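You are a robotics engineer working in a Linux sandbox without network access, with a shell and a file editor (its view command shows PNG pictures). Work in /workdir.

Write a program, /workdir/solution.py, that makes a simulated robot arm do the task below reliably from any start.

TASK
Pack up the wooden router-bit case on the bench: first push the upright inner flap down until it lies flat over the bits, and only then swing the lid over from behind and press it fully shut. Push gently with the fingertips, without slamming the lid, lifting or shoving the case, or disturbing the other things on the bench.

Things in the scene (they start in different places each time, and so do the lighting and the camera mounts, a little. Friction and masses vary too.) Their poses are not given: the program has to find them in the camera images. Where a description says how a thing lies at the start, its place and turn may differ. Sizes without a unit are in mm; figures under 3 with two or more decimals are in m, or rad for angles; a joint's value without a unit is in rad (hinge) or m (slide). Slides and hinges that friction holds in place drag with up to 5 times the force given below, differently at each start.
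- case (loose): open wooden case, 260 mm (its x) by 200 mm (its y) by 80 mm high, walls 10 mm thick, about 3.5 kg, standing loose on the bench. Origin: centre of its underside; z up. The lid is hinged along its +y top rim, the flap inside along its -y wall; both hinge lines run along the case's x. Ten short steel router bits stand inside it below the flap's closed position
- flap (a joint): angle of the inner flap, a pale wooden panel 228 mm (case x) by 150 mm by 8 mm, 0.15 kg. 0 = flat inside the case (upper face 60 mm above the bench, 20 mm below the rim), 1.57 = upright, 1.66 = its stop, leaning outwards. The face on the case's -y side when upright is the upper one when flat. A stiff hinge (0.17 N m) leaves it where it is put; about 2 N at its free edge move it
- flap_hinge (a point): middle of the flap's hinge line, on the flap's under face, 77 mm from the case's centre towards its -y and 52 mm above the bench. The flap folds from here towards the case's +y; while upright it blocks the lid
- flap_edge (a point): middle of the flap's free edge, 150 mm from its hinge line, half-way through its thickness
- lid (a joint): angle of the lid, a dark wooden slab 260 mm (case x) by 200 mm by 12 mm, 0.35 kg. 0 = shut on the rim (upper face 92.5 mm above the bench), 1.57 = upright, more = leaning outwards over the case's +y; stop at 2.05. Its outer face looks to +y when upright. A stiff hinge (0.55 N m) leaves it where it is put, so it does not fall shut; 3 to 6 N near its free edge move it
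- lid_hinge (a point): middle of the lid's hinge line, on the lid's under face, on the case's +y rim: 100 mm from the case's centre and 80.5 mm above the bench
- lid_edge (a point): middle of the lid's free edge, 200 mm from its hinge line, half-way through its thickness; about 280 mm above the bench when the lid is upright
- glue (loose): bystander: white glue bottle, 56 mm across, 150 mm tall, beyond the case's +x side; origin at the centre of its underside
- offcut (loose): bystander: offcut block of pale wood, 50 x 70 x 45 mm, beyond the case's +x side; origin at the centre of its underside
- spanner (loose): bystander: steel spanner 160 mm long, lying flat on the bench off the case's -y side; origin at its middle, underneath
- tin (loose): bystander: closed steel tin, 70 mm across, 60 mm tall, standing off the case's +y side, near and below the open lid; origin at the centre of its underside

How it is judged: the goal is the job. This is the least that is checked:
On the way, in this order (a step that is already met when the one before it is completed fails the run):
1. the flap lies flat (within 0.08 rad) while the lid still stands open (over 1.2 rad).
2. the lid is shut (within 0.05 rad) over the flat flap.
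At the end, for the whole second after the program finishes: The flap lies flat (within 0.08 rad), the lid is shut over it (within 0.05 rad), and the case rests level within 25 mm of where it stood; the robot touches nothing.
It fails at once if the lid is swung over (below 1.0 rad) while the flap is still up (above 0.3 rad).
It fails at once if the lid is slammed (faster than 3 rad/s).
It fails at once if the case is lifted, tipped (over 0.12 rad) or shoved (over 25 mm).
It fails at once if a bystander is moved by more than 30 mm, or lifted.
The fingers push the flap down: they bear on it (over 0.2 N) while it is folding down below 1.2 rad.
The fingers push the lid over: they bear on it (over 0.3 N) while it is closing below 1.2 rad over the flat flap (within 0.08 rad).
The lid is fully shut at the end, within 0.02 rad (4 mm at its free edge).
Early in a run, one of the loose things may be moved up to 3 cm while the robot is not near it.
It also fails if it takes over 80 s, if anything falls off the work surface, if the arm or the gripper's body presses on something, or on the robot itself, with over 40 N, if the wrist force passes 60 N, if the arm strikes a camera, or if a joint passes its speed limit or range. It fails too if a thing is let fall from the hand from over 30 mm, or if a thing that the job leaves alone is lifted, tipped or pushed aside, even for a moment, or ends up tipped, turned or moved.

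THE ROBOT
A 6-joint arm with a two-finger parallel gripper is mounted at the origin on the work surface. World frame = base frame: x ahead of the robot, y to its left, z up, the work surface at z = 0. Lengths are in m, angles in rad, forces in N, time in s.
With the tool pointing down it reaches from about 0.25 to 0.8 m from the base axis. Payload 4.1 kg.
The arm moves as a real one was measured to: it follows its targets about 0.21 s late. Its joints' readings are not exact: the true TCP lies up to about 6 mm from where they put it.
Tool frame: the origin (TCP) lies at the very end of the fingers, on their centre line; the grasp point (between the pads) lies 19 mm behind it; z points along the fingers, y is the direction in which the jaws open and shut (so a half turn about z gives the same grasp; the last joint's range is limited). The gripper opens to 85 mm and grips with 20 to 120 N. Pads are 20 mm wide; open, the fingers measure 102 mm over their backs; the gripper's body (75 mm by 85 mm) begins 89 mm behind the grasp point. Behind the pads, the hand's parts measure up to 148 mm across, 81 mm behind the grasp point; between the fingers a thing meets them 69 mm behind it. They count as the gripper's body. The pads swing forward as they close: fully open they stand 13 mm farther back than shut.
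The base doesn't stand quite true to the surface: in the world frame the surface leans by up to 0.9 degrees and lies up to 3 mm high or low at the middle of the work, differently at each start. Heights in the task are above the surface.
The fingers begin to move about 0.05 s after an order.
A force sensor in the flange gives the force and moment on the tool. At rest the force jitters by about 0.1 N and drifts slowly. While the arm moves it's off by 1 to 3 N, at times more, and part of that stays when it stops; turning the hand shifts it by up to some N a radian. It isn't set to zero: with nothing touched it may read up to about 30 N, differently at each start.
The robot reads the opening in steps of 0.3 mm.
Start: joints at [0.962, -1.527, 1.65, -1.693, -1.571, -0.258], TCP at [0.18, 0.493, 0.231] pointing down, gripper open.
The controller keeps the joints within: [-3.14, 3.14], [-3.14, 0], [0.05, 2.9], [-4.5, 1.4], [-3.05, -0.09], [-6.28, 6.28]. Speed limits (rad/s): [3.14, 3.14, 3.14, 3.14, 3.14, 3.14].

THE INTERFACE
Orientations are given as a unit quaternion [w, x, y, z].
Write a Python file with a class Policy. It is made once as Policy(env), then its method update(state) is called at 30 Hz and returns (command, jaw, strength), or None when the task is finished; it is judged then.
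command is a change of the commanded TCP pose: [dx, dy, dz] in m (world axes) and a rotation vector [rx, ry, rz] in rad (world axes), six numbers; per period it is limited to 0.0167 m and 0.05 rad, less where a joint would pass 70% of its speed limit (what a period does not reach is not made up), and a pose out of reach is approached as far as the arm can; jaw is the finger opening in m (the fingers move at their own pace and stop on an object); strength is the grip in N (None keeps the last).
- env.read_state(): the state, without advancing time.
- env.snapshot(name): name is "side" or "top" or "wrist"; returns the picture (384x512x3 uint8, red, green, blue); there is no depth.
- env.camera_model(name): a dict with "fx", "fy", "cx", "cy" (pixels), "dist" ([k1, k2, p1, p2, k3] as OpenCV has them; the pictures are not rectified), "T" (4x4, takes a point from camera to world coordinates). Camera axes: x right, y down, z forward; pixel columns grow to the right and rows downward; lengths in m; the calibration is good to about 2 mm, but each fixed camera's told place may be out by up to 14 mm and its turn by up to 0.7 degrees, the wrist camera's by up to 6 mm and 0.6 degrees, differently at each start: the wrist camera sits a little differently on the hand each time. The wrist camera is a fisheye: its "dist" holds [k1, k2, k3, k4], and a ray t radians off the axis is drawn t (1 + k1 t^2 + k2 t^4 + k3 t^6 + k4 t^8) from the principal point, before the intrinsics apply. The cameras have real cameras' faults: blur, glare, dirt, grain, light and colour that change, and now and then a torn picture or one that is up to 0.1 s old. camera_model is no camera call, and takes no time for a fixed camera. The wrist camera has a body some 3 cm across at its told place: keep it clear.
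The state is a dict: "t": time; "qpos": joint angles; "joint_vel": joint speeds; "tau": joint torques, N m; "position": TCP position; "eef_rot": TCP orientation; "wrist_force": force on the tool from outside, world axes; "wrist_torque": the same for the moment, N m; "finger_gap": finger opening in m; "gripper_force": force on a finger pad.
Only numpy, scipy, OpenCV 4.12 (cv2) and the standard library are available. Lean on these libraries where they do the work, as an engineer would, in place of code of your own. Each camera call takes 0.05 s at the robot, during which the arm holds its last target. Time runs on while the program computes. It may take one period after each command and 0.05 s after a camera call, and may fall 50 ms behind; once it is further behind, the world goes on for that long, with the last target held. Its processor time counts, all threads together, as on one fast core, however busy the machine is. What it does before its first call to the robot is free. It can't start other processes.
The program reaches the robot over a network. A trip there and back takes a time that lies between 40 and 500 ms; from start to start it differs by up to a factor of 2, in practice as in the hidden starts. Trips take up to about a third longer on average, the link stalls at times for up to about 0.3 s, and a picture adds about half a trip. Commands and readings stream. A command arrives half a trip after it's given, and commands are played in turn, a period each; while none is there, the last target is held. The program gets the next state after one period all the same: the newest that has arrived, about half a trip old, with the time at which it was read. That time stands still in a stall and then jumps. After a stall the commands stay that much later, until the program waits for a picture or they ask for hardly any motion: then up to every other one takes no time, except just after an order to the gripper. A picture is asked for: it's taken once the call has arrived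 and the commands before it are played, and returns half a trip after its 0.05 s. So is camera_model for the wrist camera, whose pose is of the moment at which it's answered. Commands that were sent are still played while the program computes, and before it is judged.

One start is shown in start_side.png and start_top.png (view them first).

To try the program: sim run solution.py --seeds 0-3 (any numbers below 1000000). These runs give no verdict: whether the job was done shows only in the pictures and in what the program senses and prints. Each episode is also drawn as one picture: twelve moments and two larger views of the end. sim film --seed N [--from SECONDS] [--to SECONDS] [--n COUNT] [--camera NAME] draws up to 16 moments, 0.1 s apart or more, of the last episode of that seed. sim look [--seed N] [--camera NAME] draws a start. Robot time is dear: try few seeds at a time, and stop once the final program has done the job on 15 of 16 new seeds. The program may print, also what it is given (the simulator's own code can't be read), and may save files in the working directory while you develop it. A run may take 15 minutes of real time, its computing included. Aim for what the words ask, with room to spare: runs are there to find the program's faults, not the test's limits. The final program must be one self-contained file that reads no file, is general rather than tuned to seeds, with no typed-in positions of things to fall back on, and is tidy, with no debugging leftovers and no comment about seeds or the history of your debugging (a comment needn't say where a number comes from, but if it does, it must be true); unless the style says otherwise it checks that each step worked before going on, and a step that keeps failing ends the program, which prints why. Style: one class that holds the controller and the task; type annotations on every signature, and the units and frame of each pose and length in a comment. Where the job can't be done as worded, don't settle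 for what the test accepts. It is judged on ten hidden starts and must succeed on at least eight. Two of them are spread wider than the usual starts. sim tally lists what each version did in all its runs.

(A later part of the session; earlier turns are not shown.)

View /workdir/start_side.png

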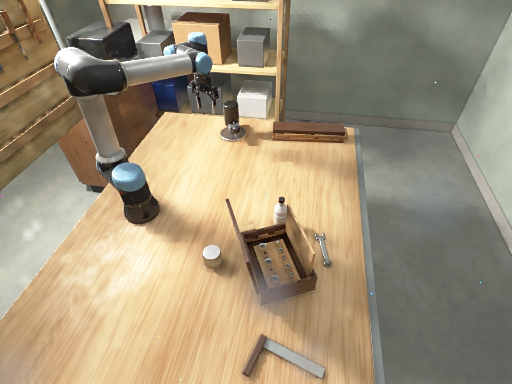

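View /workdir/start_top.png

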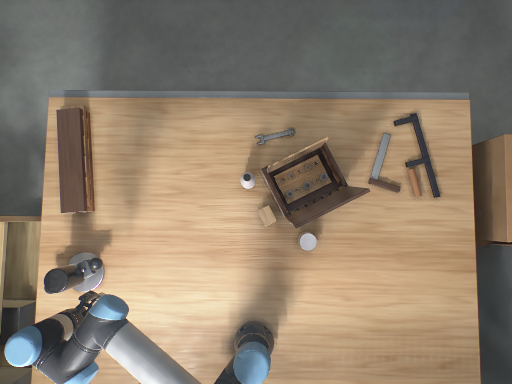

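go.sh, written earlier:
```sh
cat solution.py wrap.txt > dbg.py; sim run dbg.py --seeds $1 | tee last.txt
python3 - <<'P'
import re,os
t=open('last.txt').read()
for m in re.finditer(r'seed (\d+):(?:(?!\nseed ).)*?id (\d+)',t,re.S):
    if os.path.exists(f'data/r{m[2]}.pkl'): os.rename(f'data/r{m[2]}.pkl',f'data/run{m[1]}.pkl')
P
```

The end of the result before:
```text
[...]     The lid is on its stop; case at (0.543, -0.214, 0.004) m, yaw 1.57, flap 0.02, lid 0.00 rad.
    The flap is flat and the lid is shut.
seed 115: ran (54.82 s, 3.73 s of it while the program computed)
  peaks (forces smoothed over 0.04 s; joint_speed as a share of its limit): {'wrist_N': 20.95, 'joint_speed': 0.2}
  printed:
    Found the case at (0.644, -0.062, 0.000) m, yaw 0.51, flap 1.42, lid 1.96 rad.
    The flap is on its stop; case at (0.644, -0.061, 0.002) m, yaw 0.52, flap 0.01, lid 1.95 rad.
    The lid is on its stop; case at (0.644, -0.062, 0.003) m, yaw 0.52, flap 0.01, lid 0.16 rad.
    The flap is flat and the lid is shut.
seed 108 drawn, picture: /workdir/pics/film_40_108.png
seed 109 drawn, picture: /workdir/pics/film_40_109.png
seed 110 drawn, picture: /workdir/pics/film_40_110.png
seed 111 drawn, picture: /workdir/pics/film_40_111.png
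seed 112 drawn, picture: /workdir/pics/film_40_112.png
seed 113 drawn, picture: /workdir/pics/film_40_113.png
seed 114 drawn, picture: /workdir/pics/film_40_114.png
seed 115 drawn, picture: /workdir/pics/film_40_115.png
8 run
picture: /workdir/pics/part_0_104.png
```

```bash
cd /workdir; sim film --seed 110 --from 0 --to 30 --n 16 --camera top; sim film --seed 115 --from 42 --to 52 --n 6 --camera wrist
```

View /workdir/pics/film_40_110.png

View /workdir/pics/film_40_115.png

View /workdir/pics/part_0_104.png

```text
picture: /workdir/pics/part_1_110.png
picture: /workdir/pics/part_2_115.png
```

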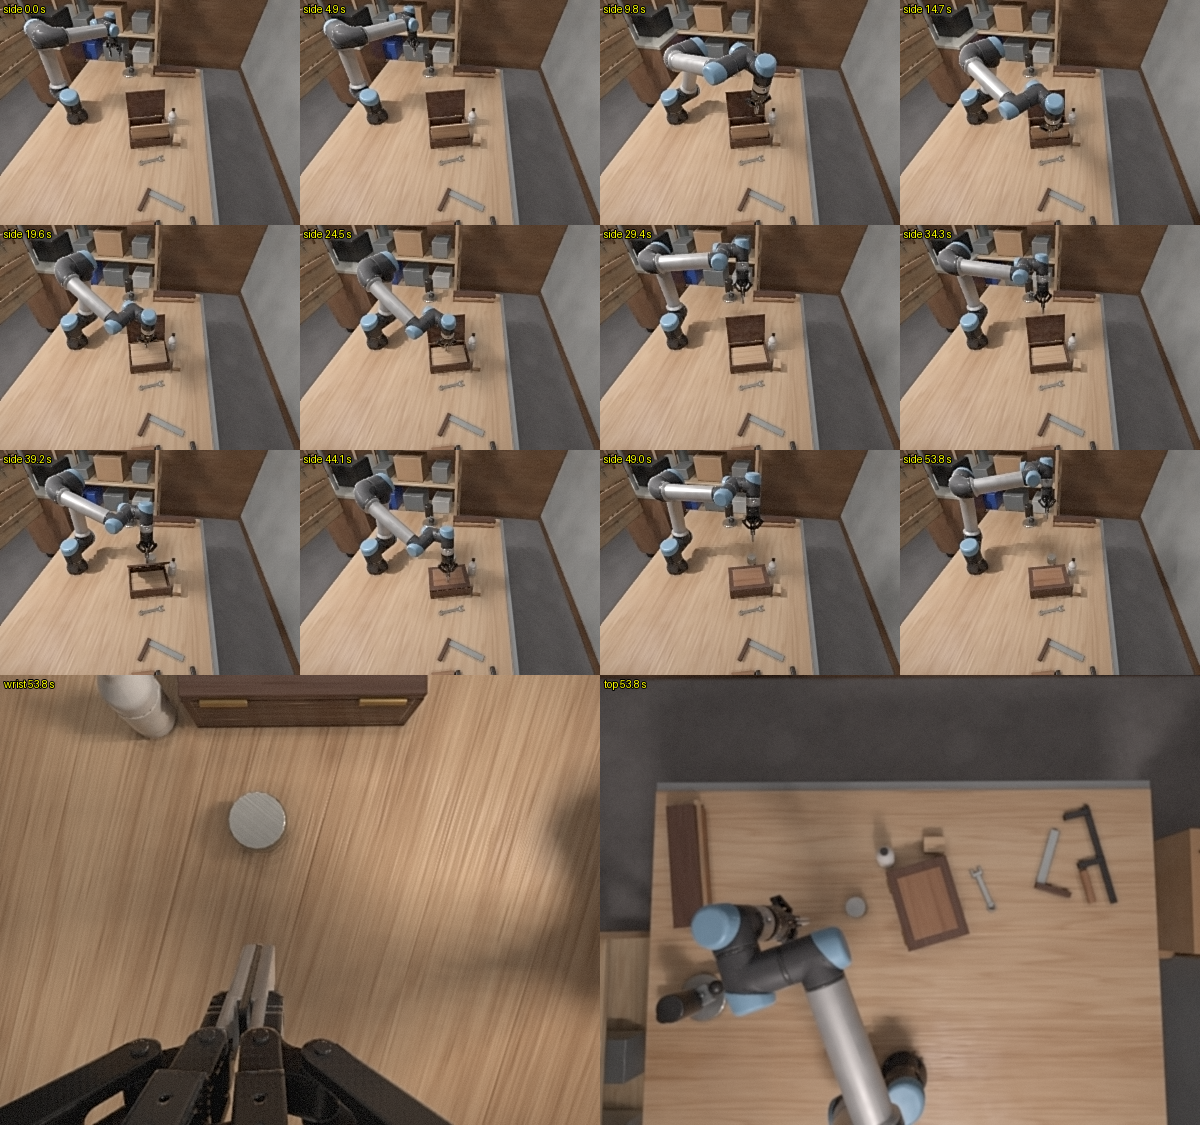

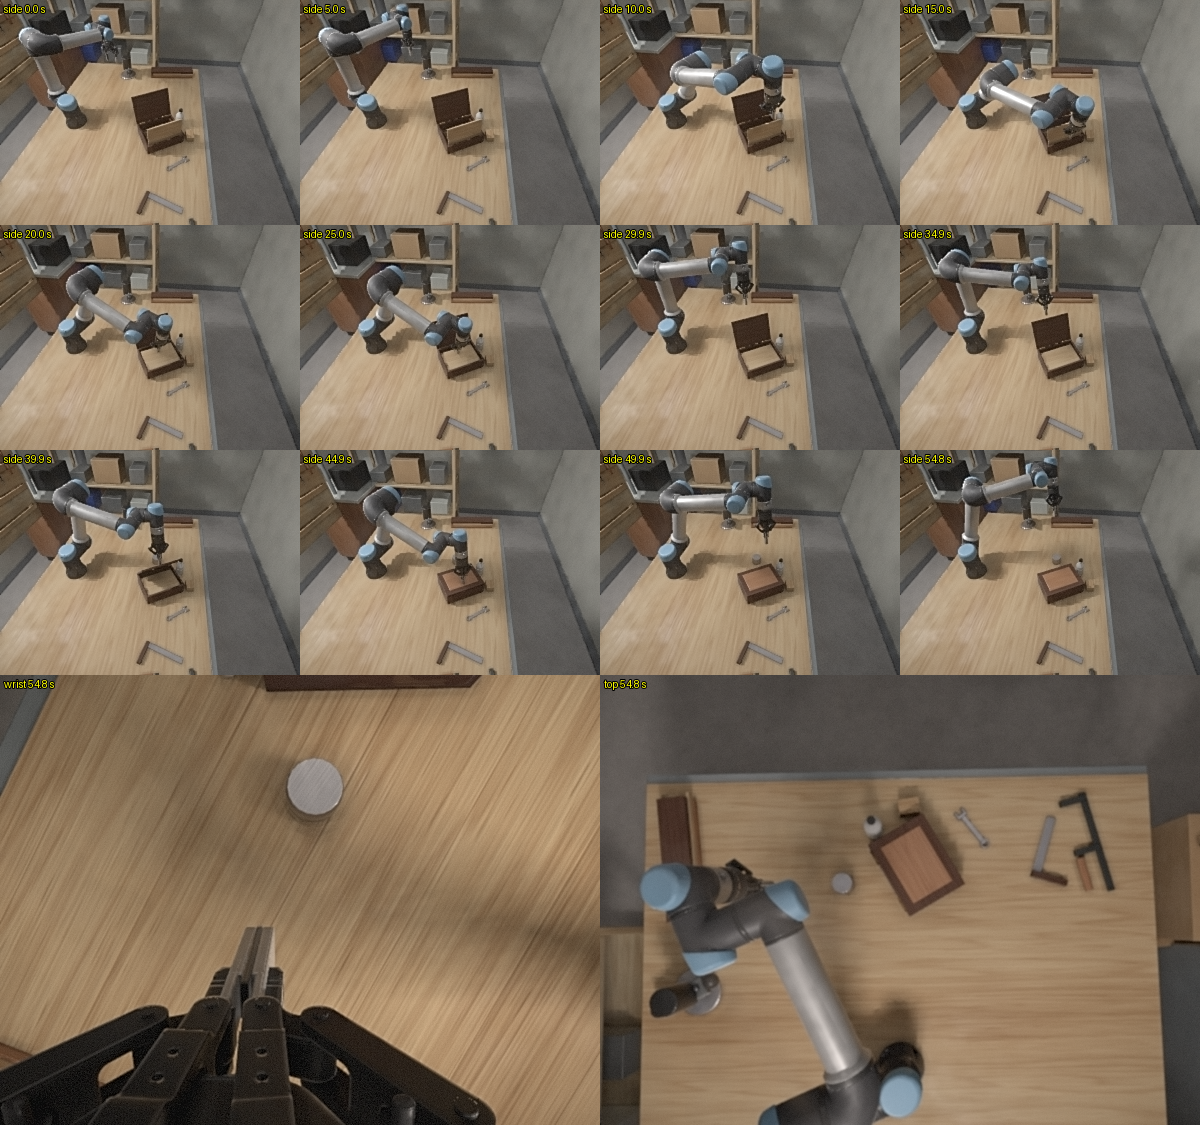

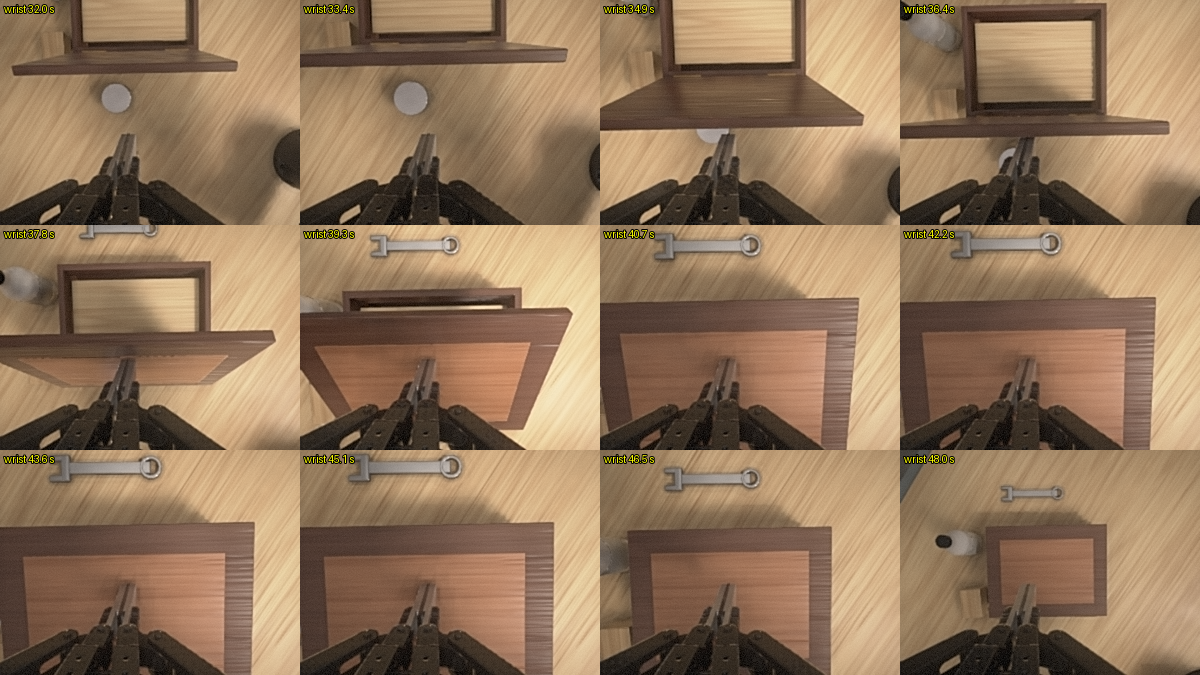

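View /workdir/pics/part_1_110.png

```bash
cd /workdir; cp solution.py v1.py; python3 - <<'E'
s=open('wrap.txt').read()
s=s.replace(",'sup',[(round(float(c[S_ANG(link)]),2),round(u,2)) for c,u in zip(*s.last)])",")")
open('wrap.txt','w').write(s)
E
bash go.sh 110; bash go.sh 115; cat > show.py <<'E'
from off import *
rows=[]
for sd in sys.argv[1:]:
    ims=[]
    for d in pickle.load(open(f'data/run{sd}.pkl','rb'))['looks']:
        p=S.Policy(Env(d));p.shift=d['shift'];v=p.capture();print(sd,d['kind'],d['case'],p.support(v,d['case']));ims.append(draw(p,d,v,d['case'],450))
    rows.append(np.hstack(ims[:4]))
cv2.imwrite('m.png',np.vstack(rows))
E
python3 show.py 110 115
```

View /workdir/m.png

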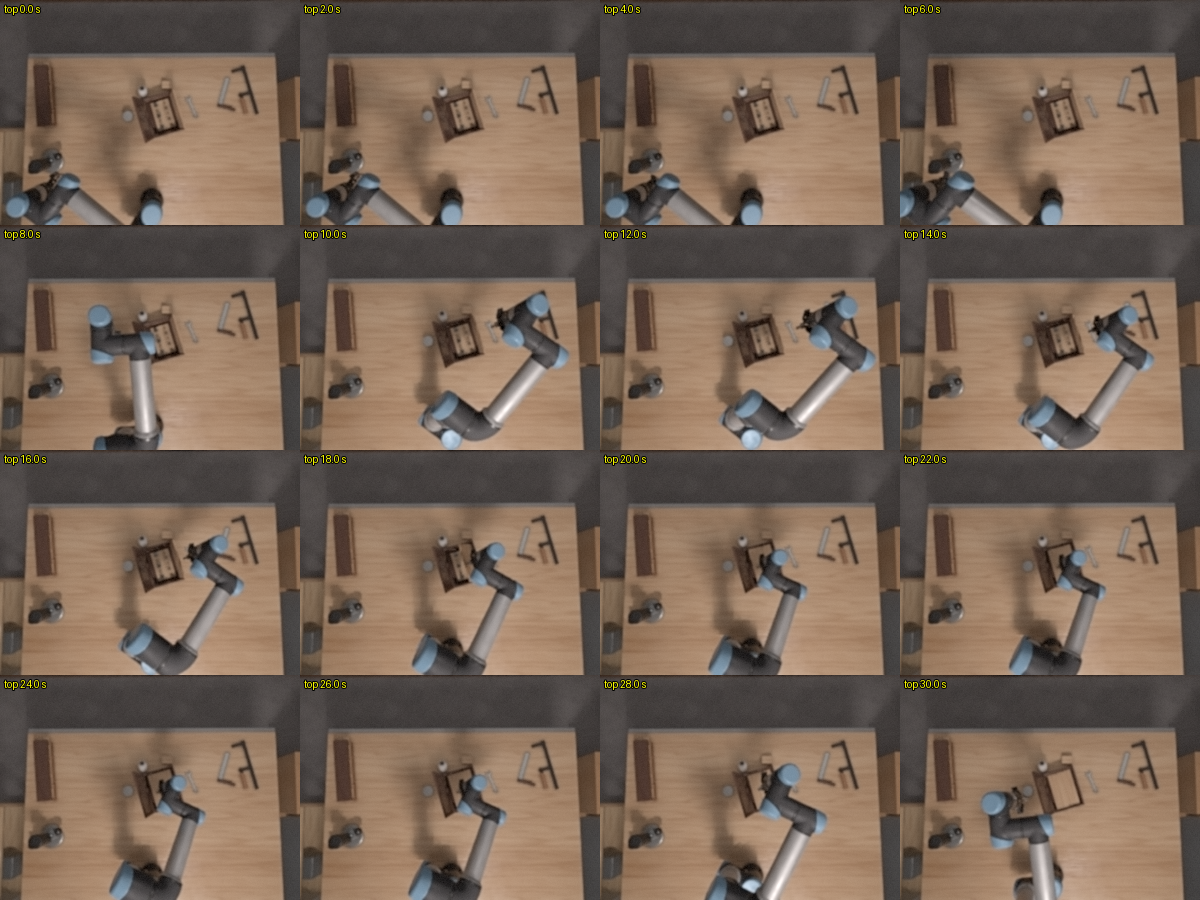

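```text
seed 110: ran (53.81 s, 3.57 s of it while the program computed)
  peaks (forces smoothed over 0.04 s; joint_speed as a share of its limit): {'wrist_N': 23.17, 'joint_speed': 0.23}
  printed:
    locate True [ 0.55  -0.099  0.283  1.92   1.441] [ -1. -13.   1. -13.  -3.  -1.]
    Found the case at (0.550, -0.099, 0.000) m, yaw 0.28, flap 1.44, lid 1.92 rad.
    id 47995
    t=10.6 track None True [ 0.543 -0.077  0.283  1.796  1.604]
    t=20.2-25.1 press 2 drag [ 1.511 -0.097  1.341] height 3.4
    t=29.7 track 2 True [ 0.543 -0.076  0.288  1.738 -0.065]
    The flap is on its stop; case at (0.543, -0.076, 0.003) m, yaw 0.29, flap -0.07, lid 1.74 rad.
    t=41.6-45.5 press 1 drag [ 1.241 -3.015  5.659] height 0.0
    t=50.6 track 1 True [ 0.543 -0.075  0.284  0.008 -0.065]
    The lid is on its stop; case at (0.543, -0.075, 0.003) m, yaw 0.28, flap -0.07, lid 0.01 rad.
    The flap is flat and the lid is shut.
seed 110 drawn, picture: /workdir/pics/film_41_110.png
1 run
seed 115: ran (54.82 s, 3.73 s of it while the program computed)
  peaks (forces smoothed over 0.04 s; joint_speed as a share of its limit): {'wrist_N': 20.95, 'joint_speed': 0.2}
  printed:
    locate True [ 0.644 -0.062  0.511  1.955  1.423] [  3.  -6.  -3.  -5. -11.  -3.]
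    Found the case at (0.644, -0.062, 0.000) m, yaw 0.51, flap 1.42, lid 1.96 rad.
    id 108978
    t=10.6 track None True [ 0.644 -0.062  0.512  1.956  1.425]
    t=19.7-25.1 press 2 drag [-1.205  1.013  4.813] height 2.4
    t=29.8 track 2 True [ 0.644 -0.061  0.516  1.95   0.007]
    The flap is on its stop; case at (0.644, -0.061, 0.002) m, yaw 0.52, flap 0.01, lid 1.95 rad.
    t=42.6-46.4 press 1 drag [ 1.409 -2.961  5.935] height 0.2
    t=51.8 track 1 True [ 0.644 -0.062  0.516  0.157  0.007]
    The lid is on its stop; case at (0.644, -0.062, 0.003) m, yaw 0.52, flap 0.01, lid 0.16 rad.
    The flap is flat and the lid is shut.
seed 115 drawn, picture: /workdir/pics/film_42_115.png
1 run
110 locate [ 0.55  -0.099  0.283  1.92   1.441] 0.7718120805369127
110 None [ 0.543 -0.077  0.283  1.796  1.604] 0.8715277777777778
110 2 [ 0.543 -0.076  0.288  1.738 -0.065] 0.7649769585253456
110 1 [ 0.543 -0.075  0.284  0.008 -0.065] 0.7033898305084746
115 locate [ 0.644 -0.062  0.511  1.955  1.423] 0.9236276849642004
115 None [ 0.644 -0.062  0.512  1.956  1.425] 0.9491978609625669
115 2 [ 0.644 -0.061  0.516  1.95   0.007] 0.9118329466357309
115 1 [ 0.644 -0.062  0.516  0.157  0.007] 0.8098859315589354
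```

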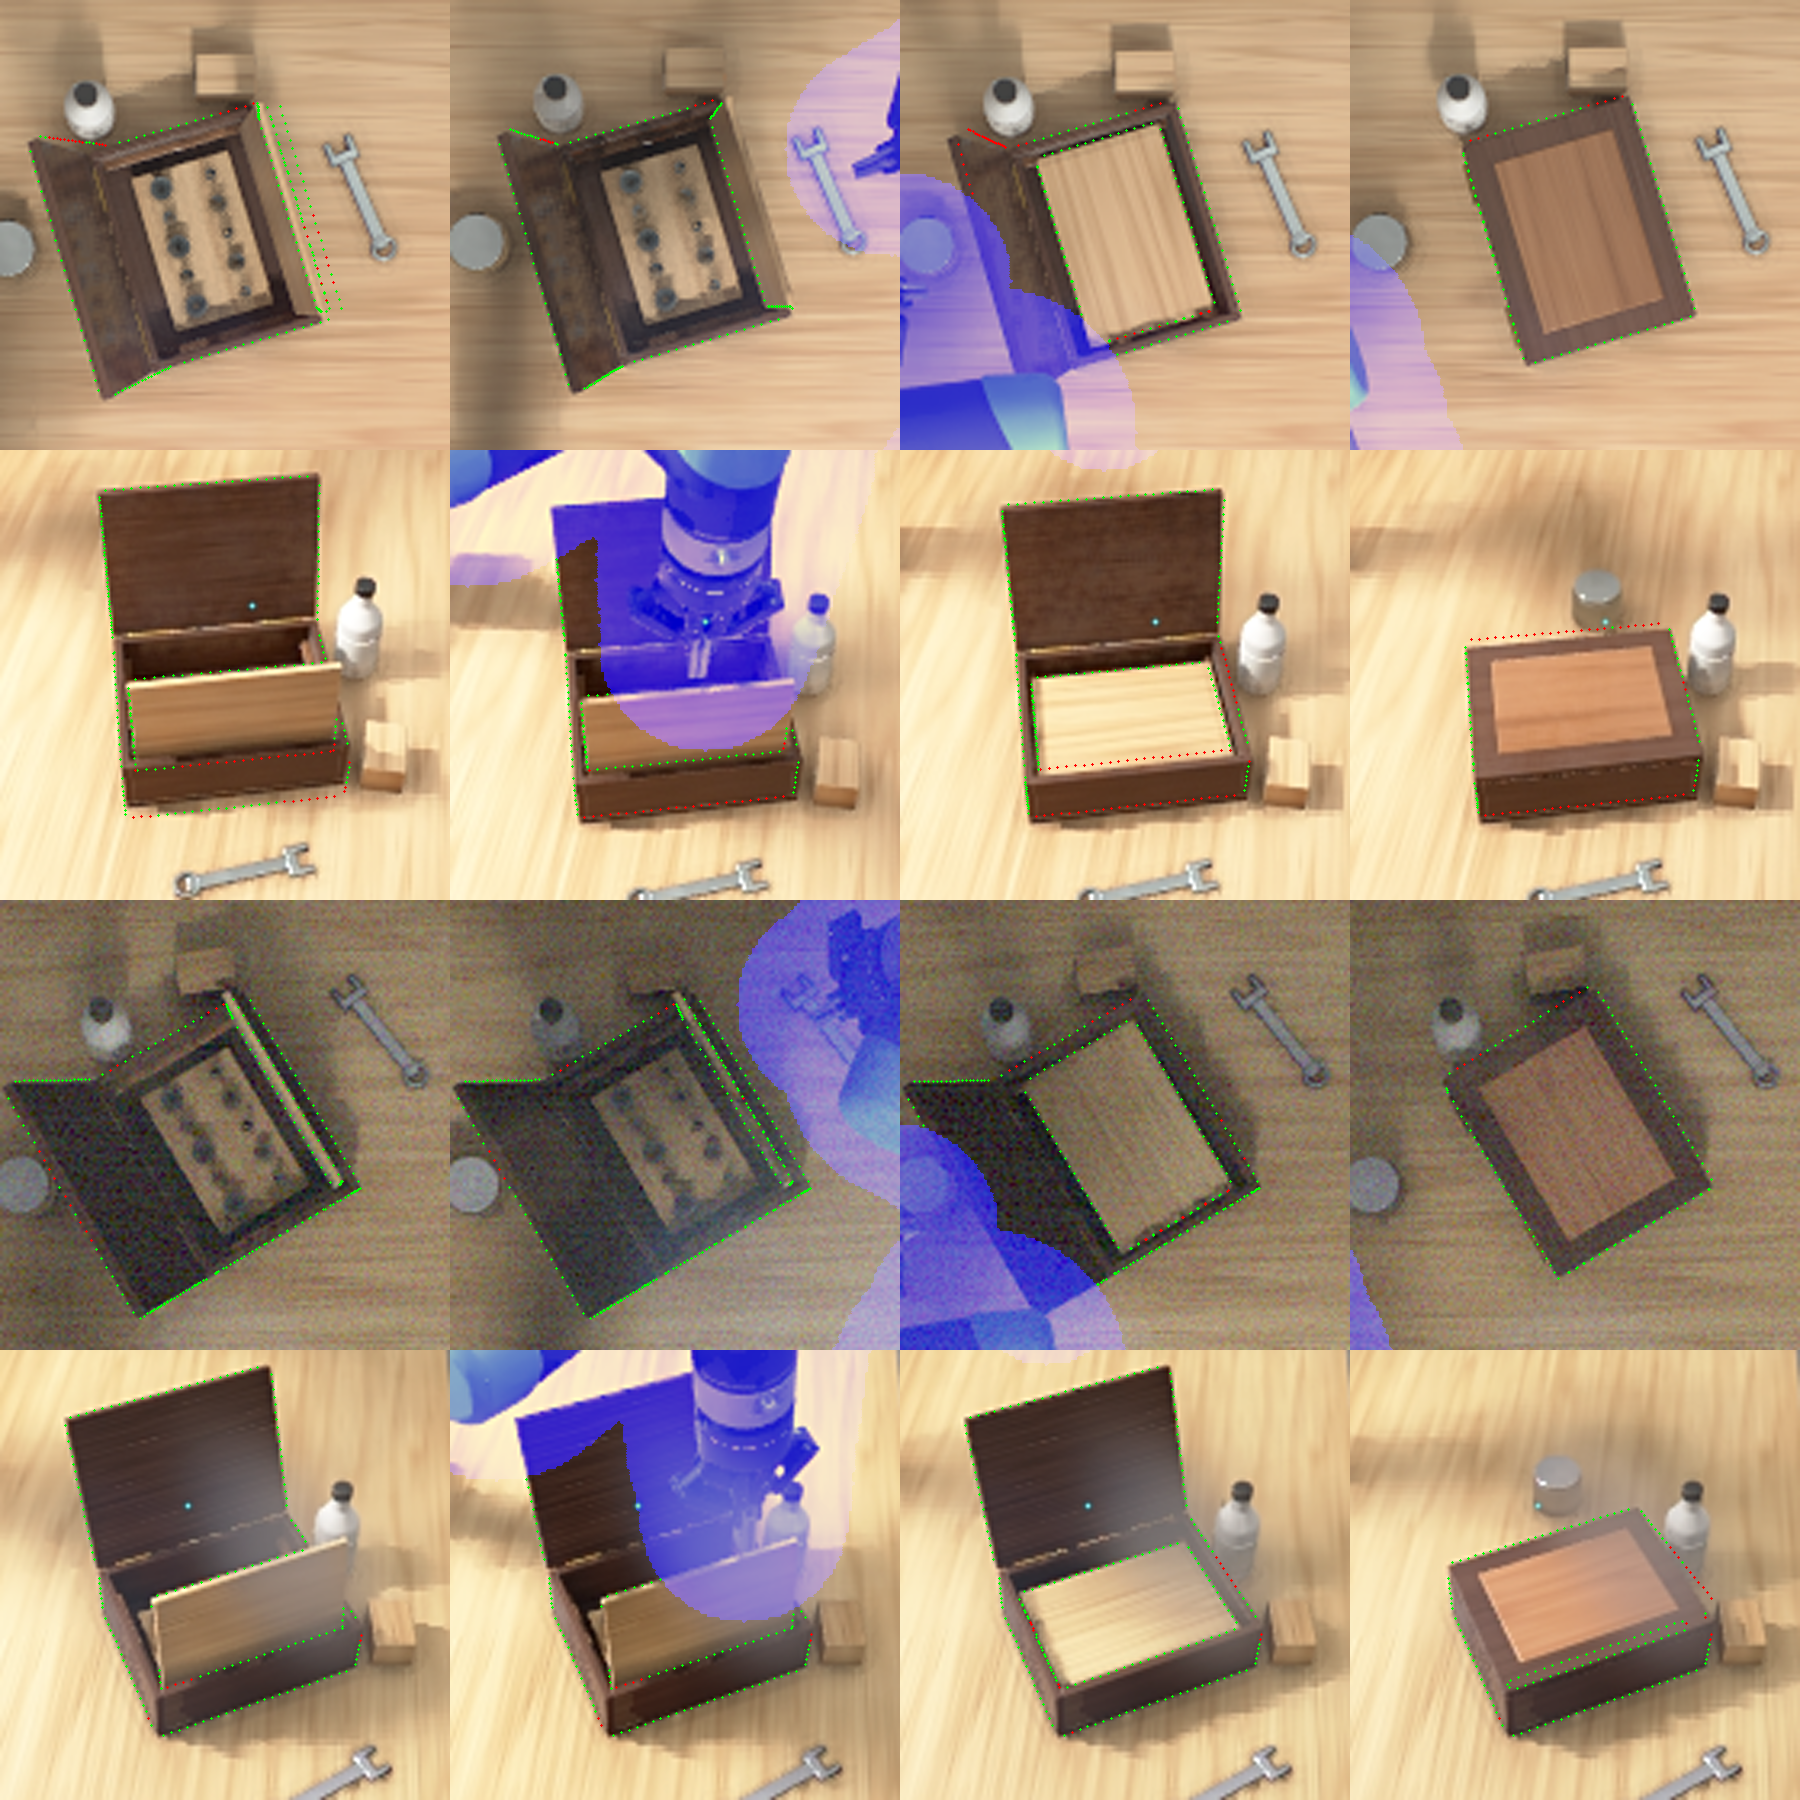

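```bash
cd /workdir; python3 - <<'E'
import cv2,numpy as np
T=[]
for s in range(100,116):
    im=cv2.imread(f'pics/film_{32 if s<108 else 40}_{s}.png')
    a=im[70:190,95:215];b=im[520:640,995:1115]
    t=cv2.resize(np.hstack([a,b]),(500,250),interpolation=cv2.INTER_CUBIC);cv2.putText(t,str(s),(3,240),0,.6,(0,0,255),2);T.append(t)
cv2.imwrite('m.png',np.vstack([np.hstack(T[i:i+4]) for i in range(0,16,4)]))
E
cmp solution.py v1.py && echo unchanged; grep -nE "DBG|seed|open\(|pickle" solution.py; sim tally; mkdir -p dev; mv chk.py dbg.py exp.py go.sh grab.py kin.py off.py plot.py show.py stress.py sweep.py ver.py v1.py wrap.txt last.txt m_*.png p.png data dev/; rm -rf __pycache__
```

View /workdir/m.png

```text
unchanged
version 1, grab.py: 12 runs, on seeds 0-11; peak wrist force 0 N, highest fall 0 mm, largest shift of a thing to be left alone 0 mm
version 2, dbg.py: 2 runs, on seeds 0-1; peak wrist force 25 N, highest fall 0 mm, largest shift of a thing to be left alone 0 mm
version 3, dbg.py: 4 runs, on seeds 8-11; peak wrist force 26 N, highest fall 0 mm, largest shift of a thing to be left alone 0 mm
version 4, dbg.py: 6 runs, on seeds 2-7; peak wrist force 28 N, highest fall 0 mm, largest shift of a thing to be left alone 0 mm
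version 5, solution.py as it stands: 16 runs, on seeds 100-115; peak wrist force 28 N, highest fall 0 mm, largest shift of a thing to be left alone 0 mm
version 6, dbg.py: 2 runs, on seeds 110,115; peak wrist force 23 N, highest fall 0 mm, largest shift of a thing to be left alone 0 mm
```

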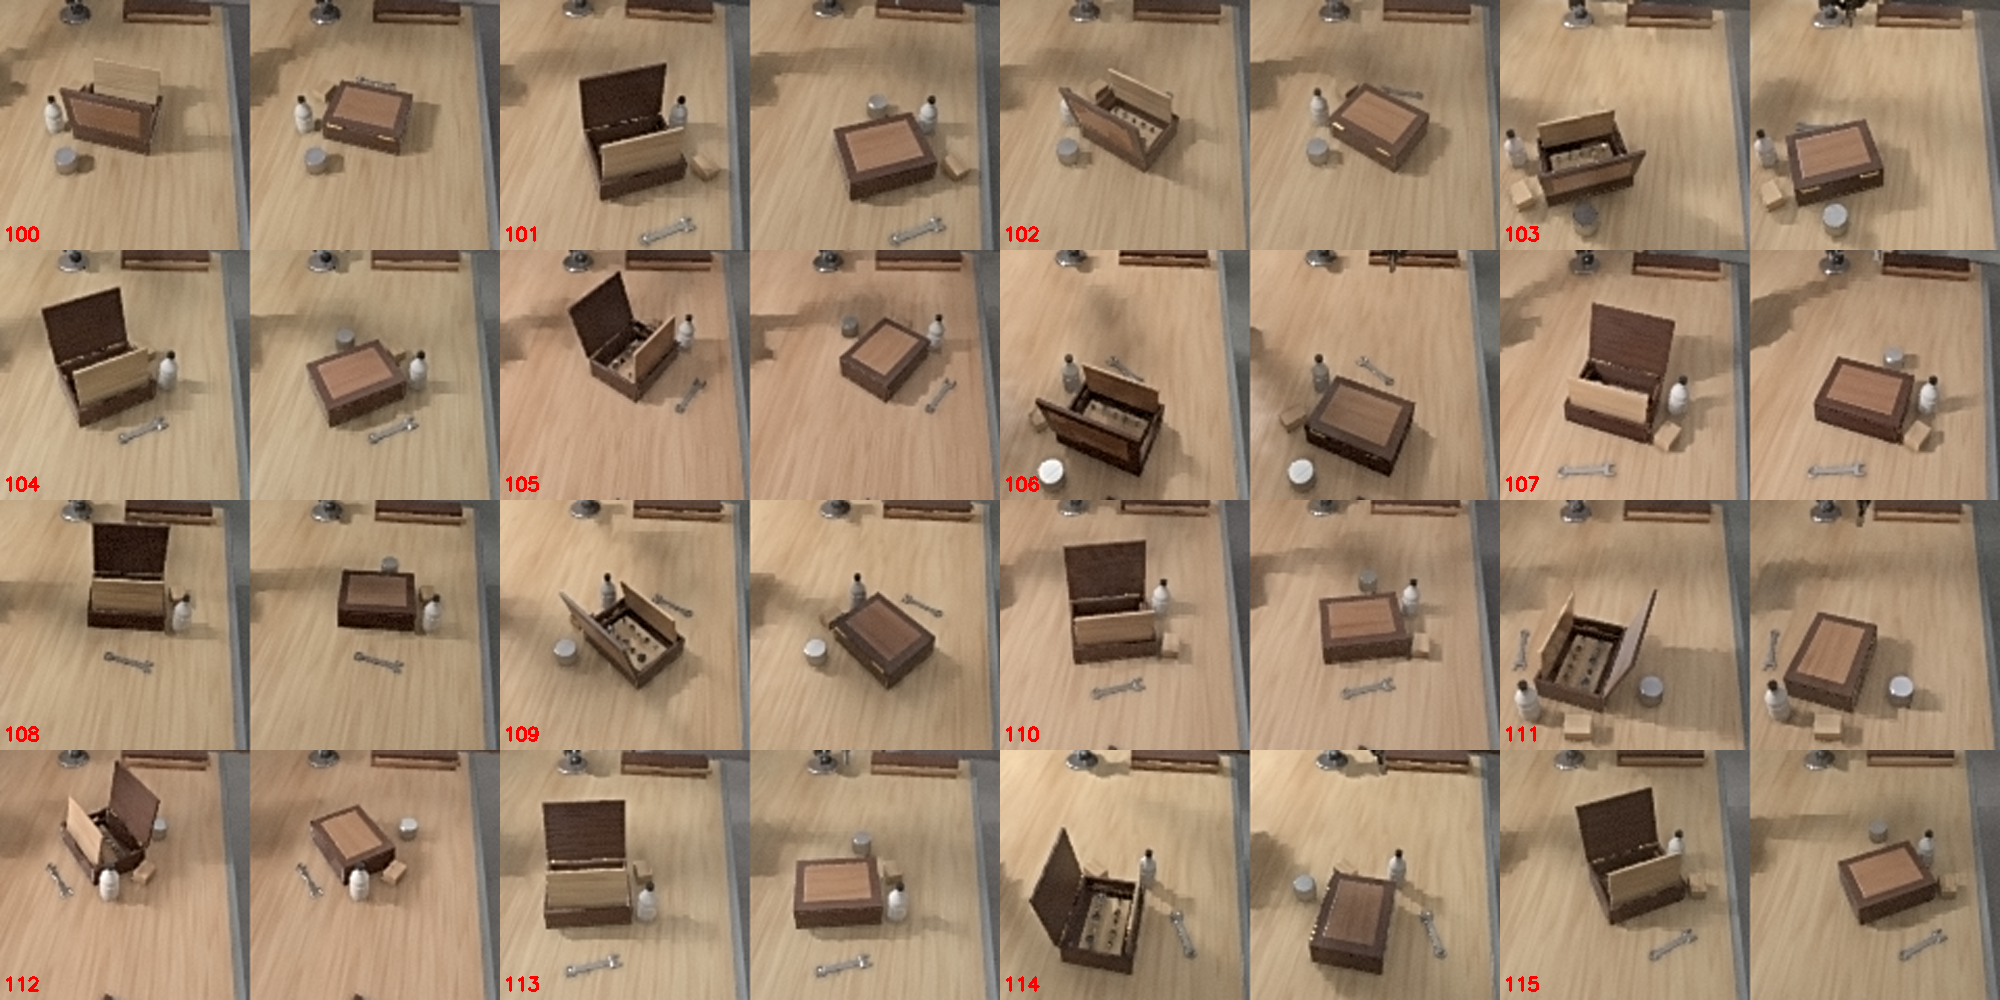

